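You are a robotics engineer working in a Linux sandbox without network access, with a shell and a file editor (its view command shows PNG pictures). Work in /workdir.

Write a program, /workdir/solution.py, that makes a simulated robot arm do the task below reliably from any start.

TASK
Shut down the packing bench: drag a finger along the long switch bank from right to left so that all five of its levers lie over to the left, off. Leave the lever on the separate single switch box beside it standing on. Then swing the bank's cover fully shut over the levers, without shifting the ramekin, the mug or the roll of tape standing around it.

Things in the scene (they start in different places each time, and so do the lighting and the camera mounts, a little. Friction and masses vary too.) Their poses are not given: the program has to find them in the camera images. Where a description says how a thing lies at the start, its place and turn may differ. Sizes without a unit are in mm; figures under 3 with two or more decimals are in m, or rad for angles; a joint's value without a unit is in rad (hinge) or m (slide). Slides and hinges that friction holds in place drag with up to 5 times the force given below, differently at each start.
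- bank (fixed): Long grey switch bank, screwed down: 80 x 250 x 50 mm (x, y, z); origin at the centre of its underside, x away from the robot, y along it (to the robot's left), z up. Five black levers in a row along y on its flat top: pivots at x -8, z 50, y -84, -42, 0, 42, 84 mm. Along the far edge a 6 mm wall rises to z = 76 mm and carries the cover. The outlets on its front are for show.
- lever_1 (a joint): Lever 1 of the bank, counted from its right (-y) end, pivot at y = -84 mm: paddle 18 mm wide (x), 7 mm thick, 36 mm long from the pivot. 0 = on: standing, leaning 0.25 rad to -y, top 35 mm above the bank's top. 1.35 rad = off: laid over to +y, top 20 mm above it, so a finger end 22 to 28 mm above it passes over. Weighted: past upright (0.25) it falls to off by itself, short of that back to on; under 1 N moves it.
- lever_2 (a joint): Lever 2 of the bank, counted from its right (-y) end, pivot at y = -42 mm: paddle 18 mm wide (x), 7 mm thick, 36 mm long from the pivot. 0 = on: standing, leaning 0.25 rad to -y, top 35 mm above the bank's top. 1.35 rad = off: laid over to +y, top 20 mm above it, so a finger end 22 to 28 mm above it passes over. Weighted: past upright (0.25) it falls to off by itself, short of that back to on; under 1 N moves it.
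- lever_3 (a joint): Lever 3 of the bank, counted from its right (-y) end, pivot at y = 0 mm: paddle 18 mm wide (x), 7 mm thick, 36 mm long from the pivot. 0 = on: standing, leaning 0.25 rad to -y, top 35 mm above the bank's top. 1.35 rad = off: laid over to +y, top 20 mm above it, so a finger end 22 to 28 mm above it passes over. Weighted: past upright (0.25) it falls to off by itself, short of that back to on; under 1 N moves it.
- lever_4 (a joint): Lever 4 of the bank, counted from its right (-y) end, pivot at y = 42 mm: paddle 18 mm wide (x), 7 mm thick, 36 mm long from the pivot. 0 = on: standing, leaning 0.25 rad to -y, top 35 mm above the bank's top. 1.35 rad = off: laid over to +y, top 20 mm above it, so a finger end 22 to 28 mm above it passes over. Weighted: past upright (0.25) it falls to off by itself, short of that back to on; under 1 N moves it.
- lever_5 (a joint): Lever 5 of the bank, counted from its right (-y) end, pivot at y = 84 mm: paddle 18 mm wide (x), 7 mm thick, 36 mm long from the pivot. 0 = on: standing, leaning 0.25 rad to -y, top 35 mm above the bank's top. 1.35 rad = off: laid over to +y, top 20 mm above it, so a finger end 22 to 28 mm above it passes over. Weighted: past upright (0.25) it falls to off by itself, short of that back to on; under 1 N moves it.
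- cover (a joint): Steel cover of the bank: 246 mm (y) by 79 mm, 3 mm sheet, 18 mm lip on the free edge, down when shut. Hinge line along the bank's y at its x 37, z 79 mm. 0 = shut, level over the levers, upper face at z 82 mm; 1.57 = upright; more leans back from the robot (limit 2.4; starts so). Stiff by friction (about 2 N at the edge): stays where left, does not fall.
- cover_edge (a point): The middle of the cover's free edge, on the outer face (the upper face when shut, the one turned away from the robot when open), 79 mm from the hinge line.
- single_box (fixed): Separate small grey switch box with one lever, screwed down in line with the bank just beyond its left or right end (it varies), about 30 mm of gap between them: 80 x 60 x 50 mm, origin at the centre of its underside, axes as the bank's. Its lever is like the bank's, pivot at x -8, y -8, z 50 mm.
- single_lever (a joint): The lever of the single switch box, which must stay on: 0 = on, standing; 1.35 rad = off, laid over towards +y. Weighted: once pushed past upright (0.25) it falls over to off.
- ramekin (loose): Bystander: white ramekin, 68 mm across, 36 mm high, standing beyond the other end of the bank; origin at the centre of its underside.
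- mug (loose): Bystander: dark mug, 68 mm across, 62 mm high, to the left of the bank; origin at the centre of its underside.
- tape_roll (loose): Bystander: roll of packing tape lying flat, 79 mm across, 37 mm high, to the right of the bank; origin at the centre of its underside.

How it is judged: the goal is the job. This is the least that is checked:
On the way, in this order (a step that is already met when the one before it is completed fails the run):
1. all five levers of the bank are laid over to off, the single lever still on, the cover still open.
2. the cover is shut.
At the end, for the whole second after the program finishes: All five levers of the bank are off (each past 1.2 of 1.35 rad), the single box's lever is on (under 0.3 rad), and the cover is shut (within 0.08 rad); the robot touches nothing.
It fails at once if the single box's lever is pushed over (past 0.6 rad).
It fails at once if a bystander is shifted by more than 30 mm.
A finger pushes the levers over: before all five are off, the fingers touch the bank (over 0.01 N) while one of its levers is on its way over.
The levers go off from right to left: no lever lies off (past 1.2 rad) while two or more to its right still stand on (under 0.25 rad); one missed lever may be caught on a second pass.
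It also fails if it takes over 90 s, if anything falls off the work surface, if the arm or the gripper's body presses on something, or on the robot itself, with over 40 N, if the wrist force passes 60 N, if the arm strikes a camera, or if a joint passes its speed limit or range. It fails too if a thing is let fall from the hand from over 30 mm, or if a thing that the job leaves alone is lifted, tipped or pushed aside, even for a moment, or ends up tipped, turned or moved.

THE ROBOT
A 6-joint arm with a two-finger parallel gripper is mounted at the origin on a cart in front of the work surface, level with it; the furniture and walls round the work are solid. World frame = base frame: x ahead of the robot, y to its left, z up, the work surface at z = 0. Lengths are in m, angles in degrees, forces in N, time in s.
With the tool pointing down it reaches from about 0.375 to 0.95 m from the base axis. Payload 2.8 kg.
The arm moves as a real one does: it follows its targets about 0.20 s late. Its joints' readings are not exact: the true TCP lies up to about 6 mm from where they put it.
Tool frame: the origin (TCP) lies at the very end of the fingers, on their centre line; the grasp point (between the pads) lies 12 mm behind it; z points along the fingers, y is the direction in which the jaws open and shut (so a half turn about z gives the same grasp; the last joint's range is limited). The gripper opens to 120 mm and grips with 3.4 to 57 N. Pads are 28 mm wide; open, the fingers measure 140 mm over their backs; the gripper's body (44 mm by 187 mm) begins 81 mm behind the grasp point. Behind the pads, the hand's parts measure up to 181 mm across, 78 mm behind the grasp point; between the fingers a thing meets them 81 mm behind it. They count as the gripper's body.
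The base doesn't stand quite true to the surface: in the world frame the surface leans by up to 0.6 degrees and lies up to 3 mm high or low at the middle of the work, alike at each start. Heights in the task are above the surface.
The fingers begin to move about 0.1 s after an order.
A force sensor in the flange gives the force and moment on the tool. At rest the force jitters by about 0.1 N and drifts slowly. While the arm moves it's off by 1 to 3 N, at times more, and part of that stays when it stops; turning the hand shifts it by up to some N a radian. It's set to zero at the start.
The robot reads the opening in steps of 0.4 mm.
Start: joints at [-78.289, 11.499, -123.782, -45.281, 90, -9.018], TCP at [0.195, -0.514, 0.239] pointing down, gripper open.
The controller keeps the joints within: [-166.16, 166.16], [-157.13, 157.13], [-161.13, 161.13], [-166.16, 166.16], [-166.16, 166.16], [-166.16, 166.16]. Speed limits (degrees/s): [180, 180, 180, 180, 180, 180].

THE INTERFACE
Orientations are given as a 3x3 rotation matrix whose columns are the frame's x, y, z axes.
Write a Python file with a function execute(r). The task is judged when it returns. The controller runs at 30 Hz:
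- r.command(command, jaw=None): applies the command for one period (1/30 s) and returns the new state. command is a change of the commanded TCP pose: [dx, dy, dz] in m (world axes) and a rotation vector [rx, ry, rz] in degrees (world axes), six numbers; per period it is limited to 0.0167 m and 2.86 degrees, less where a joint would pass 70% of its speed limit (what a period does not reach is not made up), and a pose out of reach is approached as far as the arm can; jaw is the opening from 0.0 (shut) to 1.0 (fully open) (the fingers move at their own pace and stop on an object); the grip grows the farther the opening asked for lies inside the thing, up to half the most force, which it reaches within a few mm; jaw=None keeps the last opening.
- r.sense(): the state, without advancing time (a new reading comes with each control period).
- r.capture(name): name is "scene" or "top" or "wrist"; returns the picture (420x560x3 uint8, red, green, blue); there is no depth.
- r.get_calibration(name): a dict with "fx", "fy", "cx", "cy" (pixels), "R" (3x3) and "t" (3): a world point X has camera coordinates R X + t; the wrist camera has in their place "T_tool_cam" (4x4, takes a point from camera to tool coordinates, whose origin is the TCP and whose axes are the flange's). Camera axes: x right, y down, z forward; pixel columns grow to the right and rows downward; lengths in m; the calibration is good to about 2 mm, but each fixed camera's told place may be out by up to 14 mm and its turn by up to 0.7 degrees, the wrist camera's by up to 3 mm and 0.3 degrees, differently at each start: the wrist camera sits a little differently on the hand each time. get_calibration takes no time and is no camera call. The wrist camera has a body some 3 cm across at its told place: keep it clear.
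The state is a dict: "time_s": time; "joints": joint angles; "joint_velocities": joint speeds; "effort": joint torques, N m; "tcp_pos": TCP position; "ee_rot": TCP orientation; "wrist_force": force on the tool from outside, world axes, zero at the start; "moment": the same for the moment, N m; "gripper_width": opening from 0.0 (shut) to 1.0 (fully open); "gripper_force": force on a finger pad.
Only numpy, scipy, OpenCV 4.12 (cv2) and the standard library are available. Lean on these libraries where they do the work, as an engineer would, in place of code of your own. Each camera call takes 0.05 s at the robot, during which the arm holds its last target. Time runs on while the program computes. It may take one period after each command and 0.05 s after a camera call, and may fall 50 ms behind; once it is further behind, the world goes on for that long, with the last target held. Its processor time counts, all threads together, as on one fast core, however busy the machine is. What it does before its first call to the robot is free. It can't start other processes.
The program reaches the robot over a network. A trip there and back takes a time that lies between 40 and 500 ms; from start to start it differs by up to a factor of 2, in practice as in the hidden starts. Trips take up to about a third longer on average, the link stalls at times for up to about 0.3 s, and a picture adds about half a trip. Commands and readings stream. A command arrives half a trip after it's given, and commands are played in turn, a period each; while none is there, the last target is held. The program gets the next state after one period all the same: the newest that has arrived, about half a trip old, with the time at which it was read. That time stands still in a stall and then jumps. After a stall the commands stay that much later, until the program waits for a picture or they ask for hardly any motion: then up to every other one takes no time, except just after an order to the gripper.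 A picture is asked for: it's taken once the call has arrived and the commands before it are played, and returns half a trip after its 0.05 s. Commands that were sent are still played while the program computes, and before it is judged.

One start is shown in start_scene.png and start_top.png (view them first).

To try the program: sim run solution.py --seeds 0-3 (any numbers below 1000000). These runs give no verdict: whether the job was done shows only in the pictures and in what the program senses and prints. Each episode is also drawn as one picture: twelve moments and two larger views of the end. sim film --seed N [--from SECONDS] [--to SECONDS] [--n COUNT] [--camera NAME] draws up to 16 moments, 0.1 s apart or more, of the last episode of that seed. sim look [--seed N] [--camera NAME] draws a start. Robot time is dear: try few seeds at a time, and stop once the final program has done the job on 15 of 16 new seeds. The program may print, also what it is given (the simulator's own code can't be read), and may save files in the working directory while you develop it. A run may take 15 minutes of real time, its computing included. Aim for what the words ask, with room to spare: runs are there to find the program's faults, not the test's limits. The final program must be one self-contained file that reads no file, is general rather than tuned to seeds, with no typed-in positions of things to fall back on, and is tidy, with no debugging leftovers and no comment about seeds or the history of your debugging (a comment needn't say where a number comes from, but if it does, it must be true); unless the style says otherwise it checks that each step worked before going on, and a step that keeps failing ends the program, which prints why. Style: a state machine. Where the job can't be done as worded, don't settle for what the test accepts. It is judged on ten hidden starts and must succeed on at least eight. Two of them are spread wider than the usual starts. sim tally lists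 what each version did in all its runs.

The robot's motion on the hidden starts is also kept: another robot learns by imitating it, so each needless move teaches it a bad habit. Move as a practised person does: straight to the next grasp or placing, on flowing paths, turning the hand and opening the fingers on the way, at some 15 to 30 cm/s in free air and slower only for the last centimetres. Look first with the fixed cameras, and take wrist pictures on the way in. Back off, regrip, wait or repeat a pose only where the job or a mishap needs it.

View /workdir/start_scene.png

View /workdir/start_top.png

```bash
cd /workdir; ls -la; sim --help; sim run --help; sim look --help; sim film --help; nproc; python3 -c "import cv2, scipy, numpy; print(cv2.__version__, scipy.__version__, numpy.__version__)"; pip list 2>/dev/null
```

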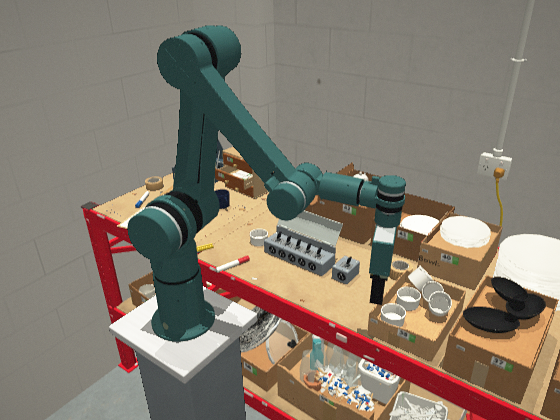

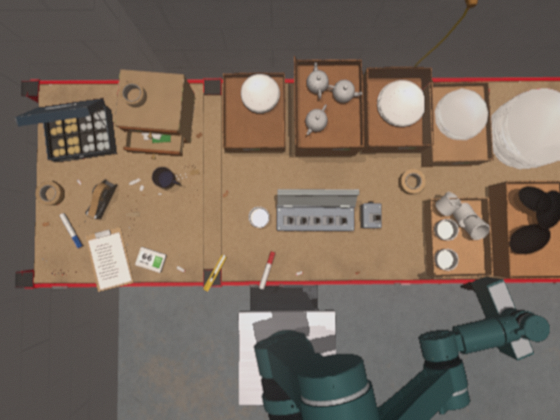

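```text
total 692
drwxr-xr-x  3 agent agent   4096 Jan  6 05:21 .
drwxr-xr-x 23 root  root    4096 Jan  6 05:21 ..
drwxr-xr-x  2 agent agent   4096 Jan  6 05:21 pics
-rw-r--r--  1 agent agent 381093 Jan  1  1970 start_scene.png
-rw-r--r--  1 agent agent 308655 Jan  1  1970 start_top.png
usage: sim [-h] {run,look,film,tally} ...

positional arguments:
  {run,look,film,tally}

options:
  -h, --help            show this help message and exit
usage: sim run [-h] [--seeds SEEDS] [--film] program

positional arguments:
  program

options:
  -h, --help     show this help message and exit
  --seeds SEEDS
  --film
usage: sim look [-h] [--seed SEED] [--camera CAMERA]

options:
  -h, --help       show this help message and exit
  --seed SEED
  --camera CAMERA
usage: sim film [-h] [--seed SEED] [--from START] [--to STOP] [--n N]
                [--camera CAMERA]

options:
  -h, --help       show this help message and exit
  --seed SEED
  --from START
  --to STOP
  --n N
  --camera CAMERA
4
4.12.0 1.16.1 2.3.5
```

```bash
cd /workdir; for s in 1 2 3 4 5 6 7 8; do sim look --seed $s --camera top; done; sim look --seed 1 --camera wrist; sim look --seed 1 --camera scene; ls pics; sim tally
```

```text
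picture: /workdir/pics/look_1.png
picture: /workdir/pics/look_2.png
picture: /workdir/pics/look_3.png
picture: /workdir/pics/look_4.png
picture: /workdir/pics/look_5.png
picture: /workdir/pics/look_6.png
picture: /workdir/pics/look_7.png
picture: /workdir/pics/look_8.png
picture: /workdir/pics/look_9.png
picture: /workdir/pics/look_10.png
look_1.png
look_10.png
look_2.png
look_3.png
look_4.png
look_5.png
look_6.png
look_7.png
look_8.png
look_9.png
no runs yet
```

```bash
cd /workdir; python3 -c "
import cv2,numpy as np
ims=[cv2.imread(f'pics/look_{i}.png') for i in range(1,11)]
print([i.shape for i in ims])
cv2.imwrite('m.png',np.vstack([np.hstack(ims[i:i+3]) for i in (0,3,6)]))"
```

View /workdir/m.png

```text
[(420, 560, 3), (420, 560, 3), (420, 560, 3), (420, 560, 3), (420, 560, 3), (420, 560, 3), (420, 560, 3), (420, 560, 3), (420, 560, 3), (420, 560, 3)]
```

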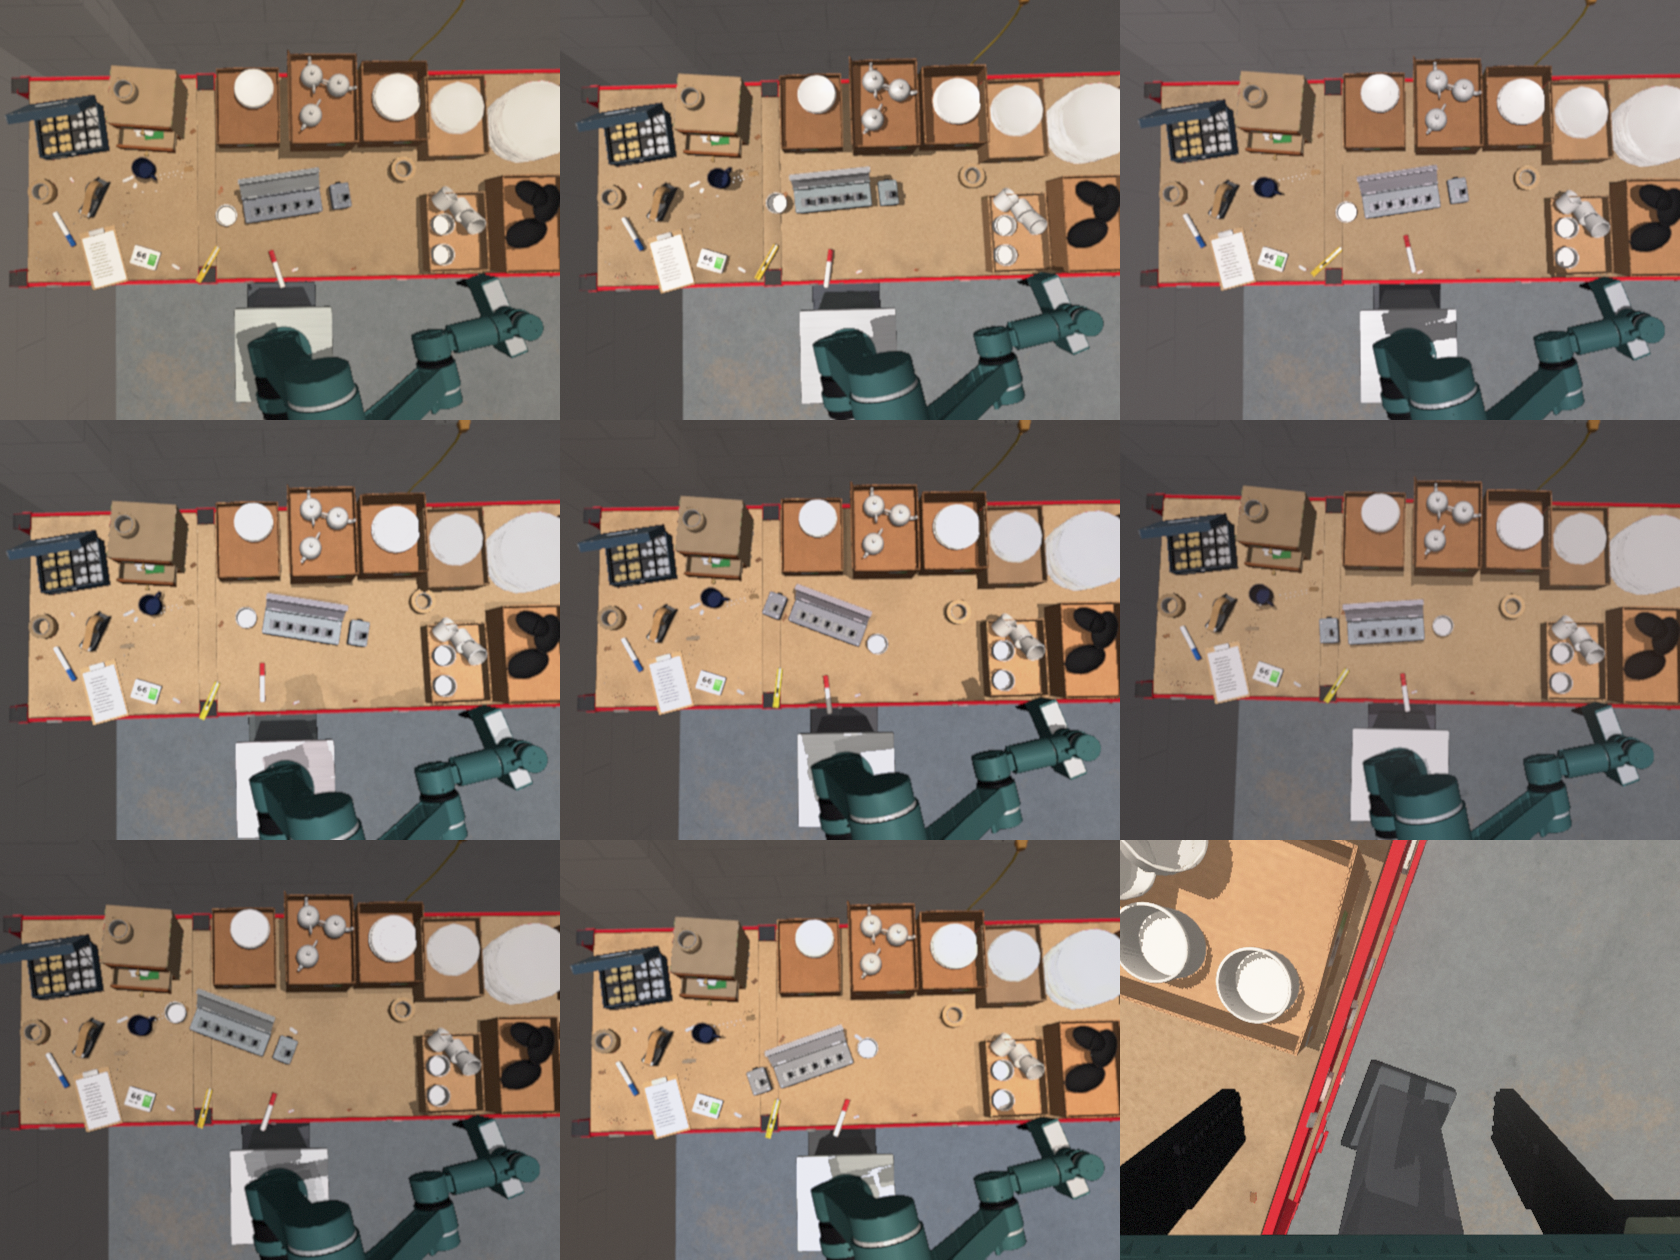

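```bash
cd /workdir; mkdir -p data; cat > probe0.py <<'E'
import numpy as np, pickle, cv2
def execute(r):
    np.set_printoptions(precision=4,suppress=True)
    s=r.sense(); print(s)
    d={}
    for n in ("top","scene","wrist"):
        c=r.get_calibration(n); print(n,c); d[n]=(r.capture(n),c); print(r.sense()['time_s'])
    d['s']=s
    pickle.dump(d,open('data/p0.pkl','wb'))
E
sim run probe0.py --seeds 1
```

```text
seed 1: ran (2.9 s)
  peaks (forces smoothed over 0.04 s; joint_speed as a share of its limit): {'wrist_N': 1.04, 'joint_speed': 0.01}
  printed:
    {'time_s': 0.0, 'joints': array([ -78.2912,   11.7844, -124.1707,  -45.0068,   89.9974,   -9.0178]), 'joint_velocities': array([-0.1265,  0.912 , -1.4993,  1.0838,  0.2203,  0.1851]), 'effort': array([  0.073 , -23.034 ,  15.3283,  -3.8055,   0.016 ,   0.0047]), 'tcp_pos': array([ 0.1936, -0.5094,  0.2318]), 'ee_rot': array([[ 0.3539, -0.9353, -0.0034],
           [-0.9351, -0.3539,  0.0162],
           [-0.0164, -0.0025, -0.9999]]), 'wrist_force': array([0., 0., 0.]), 'moment': array([0.0078, 0.0052, 0.0029]), 'gripper_force': 0.0, 'gripper_width': 0.9997834776815455}
    top {'fx': 429.7173045068297, 'fy': 429.7173045068297, 'cx': 281.4463071157376, 'cy': 210.06644994506354, 'R': array([[-0.019 , -0.9998, -0.0029],
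           [-0.9992,  0.0191, -0.035 ],
           [ 0.0351,  0.0022, -0.9994]]), 't': array([0.0246, 0.4601, 1.4028])}
    0.3583
    scene {'fx': 480.0730745999748, 'fy': 480.0730745999748, 'cx': 279.46787593578597, 'cy': 215.88154849655174, 'R': array([[ 0.6144, -0.7889, -0.0135],
           [-0.3962, -0.2937, -0.8699],
           [ 0.6823,  0.5398, -0.493 ]]), 't': array([-0.2932,  0.3038,  1.43  ])}
    0.925
    wrist {'fx': 364.9465883673896, 'fy': 364.9465883673896, 'cx': 277.2564447328346, 'cy': 210.98864537902102, 'T_tool_cam': array([[-0.0012, -0.962 , -0.2732,  0.0768],
           [ 1.    , -0.001 , -0.0008,  0.0126],
           [ 0.0005, -0.2732,  0.962 , -0.1617],
           [ 0.    ,  0.    ,  0.    ,  1.    ]])}
    1.4583
1 run
```

```bash
cd /workdir; cat > coarse.py <<'E'
import numpy as np, cv2
def rectify(img,K,R,t,centre,half,res,z):
    n=int(2*half/res)+1
    A=np.array([[0,-res,centre[0]+half],[-res,0,centre[1]+half],[0,0,z]])
    H=K@(R@A+np.outer(t,[0,0,1]))
    return cv2.warpPerspective(img,H,(n,n),flags=cv2.INTER_LINEAR|cv2.WARP_INVERSE_MAP),A
E
python3 -c "
import pickle,cv2,numpy as np
from coarse import *
d=pickle.load(open('data/p0.pkl','rb'))
im,c=d['top']
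K=np.array([[c['fx'],0,c['cx']],[0,c['fy'],c['cy']],[0,0,1]])
o=[]
for i in range(1,7):
  im=cv2.imread(f'pics/look_{i}.png')
  w,A=rectify(im,K,c['R'],c['t'],(0.5,0.0),0.3,0.001,0.05); o.append(w)
cv2.imwrite('m.png',np.vstack([np.hstack(o[:3]),np.hstack(o[3:])]))
print(-c['R'].T@c['t'], -d['scene'][1]['R'].T@d['scene'][1]['t'])
"
```

View /workdir/m.png

```text
[0.41106211 0.01264909 1.41815881] [-0.67511632 -0.91401932  0.96539766]
```

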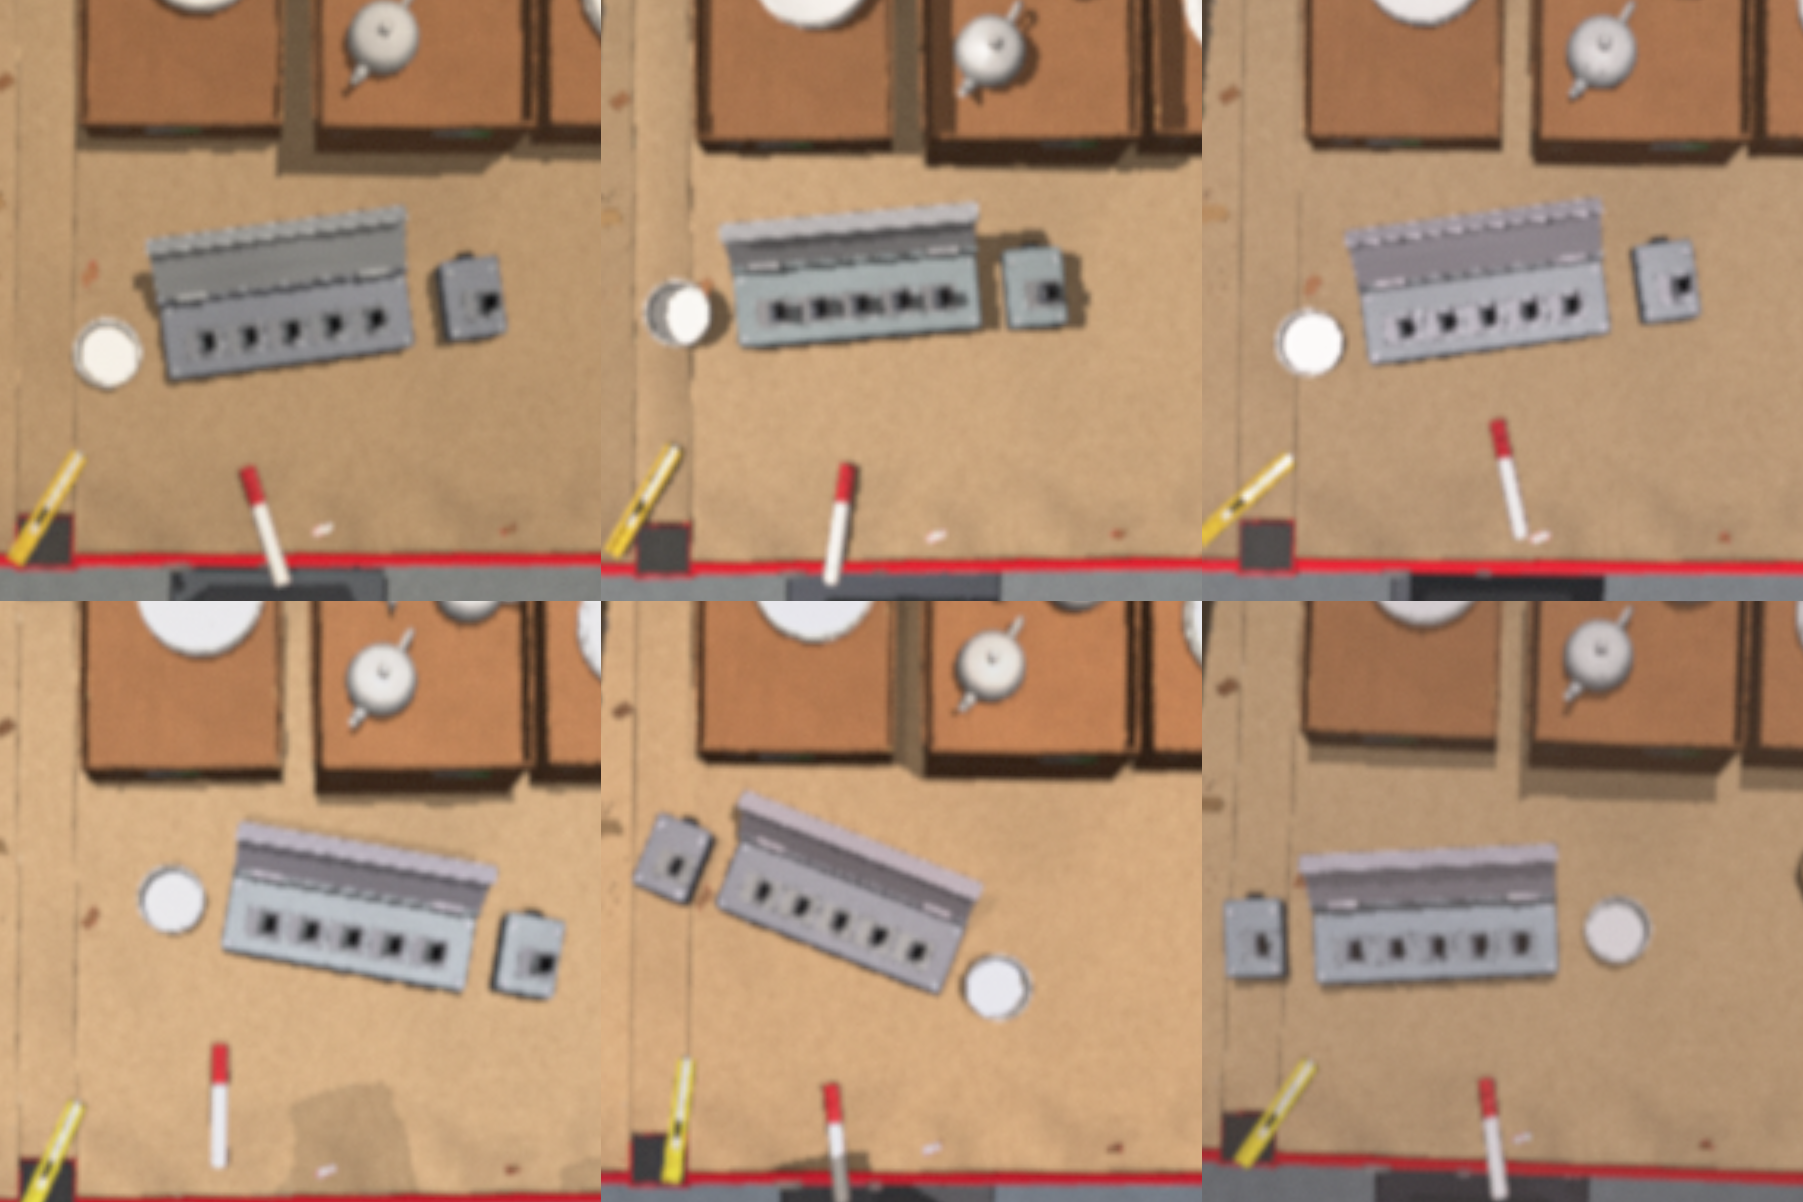

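```bash
cd /workdir; cat > coarse.py <<'E'
import numpy as np, cv2
from scipy.spatial.transform import Rotation
LEVER_Y=np.array([-0.084,-0.042,0,0.042,0.084])
def rz(a): return Rotation.from_rotvec([0,0,a]).as_matrix()
def rectify(img,K,R,t,centre,half,res,z):
    n=int(2*half/res)+1
    A=np.array([[0,-res,centre[0]+half],[-res,0,centre[1]+half],[0,0,z]])
    H=K@(R@A+np.outer(t,[0,0,1]))
    return cv2.warpPerspective(img,H,(n,n),flags=cv2.INTER_LINEAR|cv2.WARP_INVERSE_MAP),A
def coarse(img,K,R,t,centre=(0.5,0),half=0.48,yaws=np.radians(np.arange(-45,46,3))):
    res=0.004
    w,A=rectify(img,K,R,t,centre,half,res,0.05)
    w=w.astype(np.float32)+1
    warm=(w[...,0]-w[...,2])/(w[...,0]+w[...,2])
    grey=np.clip((0.16-warm)/0.1,0,1)
    v=np.log(w.mean(2)+10)
    dark=np.clip(cv2.morphologyEx(v,cv2.MORPH_BLACKHAT,np.ones((7,7))),0,1)
    g=-np.arange(-42,43)*res
    X,Y=np.meshgrid(g,g,indexing='ij')
    best=(-9,)
    for a in yaws:
        x=np.cos(a)*X+np.sin(a)*Y; y=-np.sin(a)*X+np.cos(a)*Y
        body=(x>-0.038)&(x<0.09)&(abs(y)<0.122)
        ring=(x>-0.06)&(x<0.09)&(abs(y)<0.145)&((x<-0.044)|(abs(y)>0.132))
        d=np.abs(y[...,None]-(LEVER_Y-0.004)).min(-1)
        row=(abs(x+0.008)<0.009)&(d<0.007)
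        rest=(abs(x+0.008)<0.025)&(abs(y)<0.12)&~((abs(x+0.008)<0.013)&(d<0.012))
        k1=(body/body.sum()-ring/ring.sum()).astype(np.float32); k2=(row/row.sum()-rest/rest.sum()).astype(np.float32)
        s1=cv2.filter2D(grey,-1,k1);s2=cv2.filter2D(dark,-1,k2);s=s1+s2
        _,m,_,(u,vv)=cv2.minMaxLoc(s)
        if m>best[0]: best=(m,(A@[u,vv,1])[:2],a,s1[vv,u],s2[vv,u])
    return best
def Kof(c): return np.array([[c['fx'],0,c['cx']],[0,c['fy'],c['cy']],[0,0,1]])
E
python3 -c "
import pickle,cv2,numpy as np,time
from coarse import *
d=pickle.load(open('data/p0.pkl','rb'))
im,c=d['top']
for i in range(1,9):
  im=cv2.imread(f'pics/look_{i}.png')[...,::-1].copy()
  t=time.process_time();b=coarse(im,Kof(c),c['R'],c['t']);print(b,np.degrees(b[2]),time.process_time()-t)
"
cat coarse.py > probe1.py; cat >> probe1.py <<'E'
import pickle
def execute(r):
    np.set_printoptions(precision=4,suppress=True)
    log=[];pics=[]
    c=r.get_calibration('top'); im=r.capture('top')
    b=coarse(im,Kof(c),c['R'],c['t']); print(b)
    s=r.sense(); print(s['time_s'],s['tcp_pos'],s['joints'])
    st=dict(p=s['tcp_pos'].copy(),R=s['ee_rot'].copy())
    B=rz(b[2]); o=np.array([*b[1],0]); Rd=B@np.diag([1,-1,-1.])
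    def go(p,R,T,jaw=None):
        p0,R0=st['p'].copy(),st['R'].copy(); rv=Rotation.from_matrix(R@R0.T).as_rotvec(); n=int(T*30); f0=0
        for i in range(1,n+1):
            u=i/n; f=u*u*(3-2*u)
            s=r.command(np.r_[(p-p0)*(f-f0),np.degrees(rv)*(f-f0)],jaw); f0=f
            log.append((p0+(p-p0)*f,s))
        st['p'],st['R']=p,R
    def pic(tag):
        im=r.capture('wrist'); s=r.sense(); print(tag,s['time_s'],s['tcp_pos']-st['p'],np.degrees(Rotation.from_matrix(s['ee_rot']@st['R'].T).as_rotvec()),s['joints'],s['wrist_force'])
        pics.append((tag,im,s))
    go(o+B@[-0.008,-0.11,0.2],Rd,2.6,0.0); pic('a'); pic('a2'); go(st['p'],Rd,0.5); pic('a3')
    go(o+B@[-0.008,-0.0,0.17],Rd,1); go(st['p'],Rd,0.5); pic('b')
    sc=r.capture('scene')
    go(o+B@[0.1,-0.0,0.22],Rd,1); go(st['p'],Rd,0.5); pic('c')
    pickle.dump(dict(log=log,pics=pics,cal=r.get_calibration('wrist'),b=b,scene=sc),open('data/p1.pkl','wb'))
E
sim run probe1.py --seeds 2
python3 -c "
import pickle,cv2,numpy as np
d=pickle.load(open('data/p1.pkl','rb'))
p=[x[1] for x in d['pics']]
cv2.imwrite('m.png',cv2.resize(np.vstack([np.hstack([p[2],p[3]]),np.hstack([p[4],d['scene']])])[...,::-1],None,fx=1.6,fy=1.6,interpolation=cv2.INTER_CUBIC))
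np.set_printoptions(precision=4,suppress=True)
for c,s in d['log'][::4]: print(round(s['time_s'],3),c,s['tcp_pos'],s['wrist_force'].round(1),round(s['gripper_width'],3))
"
```

View /workdir/m.png

```text
(1.6621270179748535, array([0.476, 0.012]), np.float64(0.15707963267948966), np.float32(0.99878645), np.float32(0.6633406)) 9.0 0.27623318899999993
(1.6217255592346191, array([0.504, 0.044]), np.float64(0.10471975511965978), np.float32(0.9465797), np.float32(0.67514586)) 6.000000000000001 0.21446660699999986
(1.6760635375976562, array([0.492, 0.016]), np.float64(0.15707963267948966), np.float32(0.9940965), np.float32(0.681967)) 9.0 0.21046925300000008
(1.7135876417160034, array([ 0.472, -0.048]), np.float64(-0.15707963267948966), np.float32(0.96698564), np.float32(0.746602)) -9.0 0.21708335699999992
(1.5142090320587158, array([0.488, 0.064]), np.float64(-0.3665191429188092), np.float32(0.8898922), np.float32(0.6243169)) -21.0 0.21600335800000003
(1.5662561655044556, array([0.464, 0.068]), np.float64(0.05235987755982989), np.float32(0.9807375), np.float32(0.58551866)) 3.0000000000000004 0.21349845899999997
(1.6544970273971558, array([0.524, 0.18 ]), np.float64(-0.3665191429188092), np.float32(0.96881324), np.float32(0.6856838)) -21.0 0.2129119180000001
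(1.7079076766967773, array([0.416, 0.108]), np.float64(0.3141592653589793), np.float32(0.9915441), np.float32(0.7163635)) 18.0 0.2165263409999998
seed 2: ran (12.11 s, 0.17 s of it while the program computed)
  peaks (forces smoothed over 0.04 s; joint_speed as a share of its limit): {'wrist_N': 1.25, 'joint_speed': 0.21}
  printed:
    (1.6543292999267578, array([0.536, 0.04 ]), np.float64(0.05235987755982989), np.float32(0.94469863), np.float32(0.7096307))
    0.675 [ 0.1937 -0.5096  0.2319] [ -78.2919   11.7795 -124.1618  -45.0142   89.9971   -9.019 ]
    a 3.9083 [ 0.0001 -0.0065  0.0076] [-0.1779 -1.1478 -0.249 ] [ -17.4575   14.2085 -128.2809  -53.638    90.1722  -20.2067] [-0.2026  0.9988  0.8864]
    a2 4.6 [ 0.001  -0.0049  0.0066] [-0.1127 -0.9272 -0.0039] [ -17.2666   14.4089 -128.0412  -53.3689   90.1675  -20.2614] [0.6192 0.7041 1.4594]
    a3 5.7667 [ 0.0011 -0.0048  0.0066] [-0.0772 -0.9286  0.0032] [ -17.2629   14.4087 -128.038   -53.3563   90.2018  -20.2645] [0.1593 0.4244 1.6028]
    b 7.875 [ 0.0011 -0.0049  0.0066] [-0.0951 -0.9287 -0.0118] [  -5.6119   17.8081 -131.0057  -59.7474   89.9961   -8.6001] [-0.488   0.2373  0.0677]
    c 10.625 [ 0.0009 -0.0048  0.0065] [-0.103  -0.9134  0.0024] [  -4.1242   22.5269 -110.9478  -44.3932   89.963    -7.1269] [-0.3642  0.5724  0.0395]
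seed 2 drawn, picture: /workdir/pics/film_2_2.png
1 run
0.708 [ 0.1938 -0.5094  0.2319] [ 0.1937 -0.5097  0.2321] [0.9 0.3 0.6] 1.0
0.825 [ 0.1977 -0.5044  0.2315] [ 0.1937 -0.5096  0.2319] [ 0.7 -0.2  0.2] 1.0
0.942 [ 0.2062 -0.4934  0.2307] [ 0.1937 -0.5096  0.232 ] [ 0.  -0.4  0.5] 1.0
1.067 [ 0.2188 -0.477   0.2296] [ 0.1937 -0.5097  0.2321] [ 0.3 -0.8  1.2] 1.0
1.2 [ 0.2351 -0.4561  0.228 ] [ 0.1937 -0.5097  0.2321] [-0.3 -0.7  1.1] 0.919
1.375 [ 0.2543 -0.4312  0.2262] [ 0.196  -0.509   0.2338] [ 0.6 -1.6 -0.4] 0.526
1.475 [ 0.2761 -0.4031  0.2242] [ 0.2012 -0.5048  0.2361] [-0.4 -1.4 -0.9] 0.29
1.608 [ 0.2997 -0.3725  0.222 ] [ 0.2115 -0.4918  0.2359] [ 0.5 -1.1  0.3] 0.031
1.742 [ 0.3248 -0.3402  0.2196] [ 0.2257 -0.4742  0.2353] [-0.5 -1.9  0.2] 0.003
1.875 [ 0.3506 -0.3068  0.2172] [ 0.243  -0.4522  0.234 ] [-0.2 -1.8  1.3] 0.003
2.017 [ 0.3768 -0.273   0.2147] [ 0.2644 -0.425   0.2322] [-1.   0.1  0.3] 0.003
2.142 [ 0.4026 -0.2396  0.2123] [ 0.2854 -0.3981  0.2303] [-0.3 -0.8  0.6] 0.003
2.275 [ 0.4277 -0.2073  0.21  ] [ 0.3095 -0.3673  0.2282] [ 0.8 -0.3  0.2] 0.003
2.317 [ 0.4513 -0.1767  0.2077] [ 0.3169 -0.3577  0.2275] [0.7 0.  0.3] 0.003
2.45 [ 0.4731 -0.1486  0.2057] [ 0.3403 -0.3276  0.2255] [-0.4 -0.2  0.4] 0.003
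2.692 [ 0.4923 -0.1238  0.2039] [ 0.3854 -0.2704  0.2244] [-0.6 -0.1  0.4] 0.003
2.825 [ 0.5086 -0.1028  0.2024] [ 0.406  -0.2405  0.2216] [-1.6  0.  -0.7] 0.003
2.958 [ 0.5212 -0.0865  0.2012] [ 0.4274 -0.2085  0.2172] [-0.8 -0.2  0.4] 0.003
3.1 [ 0.5298 -0.0755  0.2004] [ 0.452  -0.1773  0.2153] [ 0.4  0.9 -0.1] 0.003
3.2 [ 0.5336 -0.0705  0.2   ] [ 0.468  -0.1565  0.2137] [-0.6  0.2  0.7] 0.003
4.7 [ 0.5338 -0.0703  0.2   ] [ 0.5348 -0.0752  0.2066] [0.4 0.6 1.6] 0.003
4.733 [ 0.5338 -0.0703  0.2   ] [ 0.5348 -0.0752  0.2066] [0.8 0.8 1.7] 0.003
4.975 [ 0.5338 -0.0703  0.2   ] [ 0.5348 -0.0752  0.2066] [0.6 0.6 1.4] 0.003
5.108 [ 0.5338 -0.0703  0.2   ] [ 0.5348 -0.075   0.2066] [0.8 0.4 1.1] 0.003
5.867 [ 0.5335 -0.0649  0.1985] [ 0.5348 -0.075   0.2066] [0.1 0.6 1.5] 0.003
5.967 [ 0.5328 -0.051   0.1947] [ 0.5348 -0.075   0.2066] [0.1 0.5 1.5] 0.003
6.158 [ 0.5317 -0.0316  0.1894] [ 0.5348 -0.075   0.2066] [0.1 0.8 1.6] 0.003
6.225 [ 0.5306 -0.0099  0.1835] [ 0.5348 -0.075   0.2066] [0.2 0.8 1.7] 0.003
6.35 [0.5295 0.0111 0.1778] [ 0.5351 -0.0733  0.2066] [-0.5  0.7  0.8] 0.003
6.508 [0.5286 0.0282 0.1731] [ 0.5363 -0.065   0.2052] [-0.1 -0.7  1.4] 0.003
6.65 [0.5281 0.0382 0.1704] [ 0.5346 -0.0483  0.2   ] [-0.3 -0.3 -0.5] 0.003
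6.825 [0.528  0.0396 0.17  ] [ 0.5329 -0.0242  0.1931] [0.6 0.4 1.4] 0.003
6.95 [0.528  0.0396 0.17  ] [ 0.5317 -0.0054  0.1878] [0.1 0.7 1. ] 0.003
7.083 [0.528  0.0396 0.17  ] [0.5305 0.013  0.1826] [-0.4  1.   0.7] 0.003
7.183 [0.528  0.0396 0.17  ] [0.5298 0.0224 0.1799] [-0.8  0.4  1.1] 0.003
8.542 [0.531  0.0397 0.1714] [0.529  0.0348 0.1766] [-0.3  0.5  0.4] 0.003
8.608 [0.5429 0.0404 0.1769] [0.5291 0.0347 0.1766] [-0.2  0.1  0.3] 0.003
8.883 [0.5609 0.0413 0.1852] [0.5291 0.0348 0.1766] [-0.2  0.2  0.3] 0.003
8.983 [0.5819 0.0424 0.195 ] [0.529  0.0348 0.1766] [-0.2  0.3  0.4] 0.003
9.108 [0.603  0.0435 0.2048] [0.5291 0.0347 0.1766] [-0.5  0.4  0.3] 0.003
9.242 [0.621  0.0445 0.2131] [0.534  0.0354 0.1782] [-0.4  1.  -1. ] 0.003
9.408 [0.6328 0.0451 0.2186] [0.5534 0.0362 0.1875] [-0.7  1.1  0.9] 0.003
9.542 [0.6359 0.0452 0.22  ] [0.5724 0.0372 0.196 ] [-0.4  0.5 -0.5] 0.003
9.617 [0.6359 0.0452 0.22  ] [0.584  0.0378 0.2013] [-1.   0.6  0.1] 0.003
9.783 [0.6359 0.0452 0.22  ] [0.6087 0.0391 0.2126] [-0.7  0.6  0.3] 0.003
9.908 [0.6359 0.0452 0.22  ] [0.6235 0.0399 0.2193] [ 0.1 -0.2  0.2] 0.003
```

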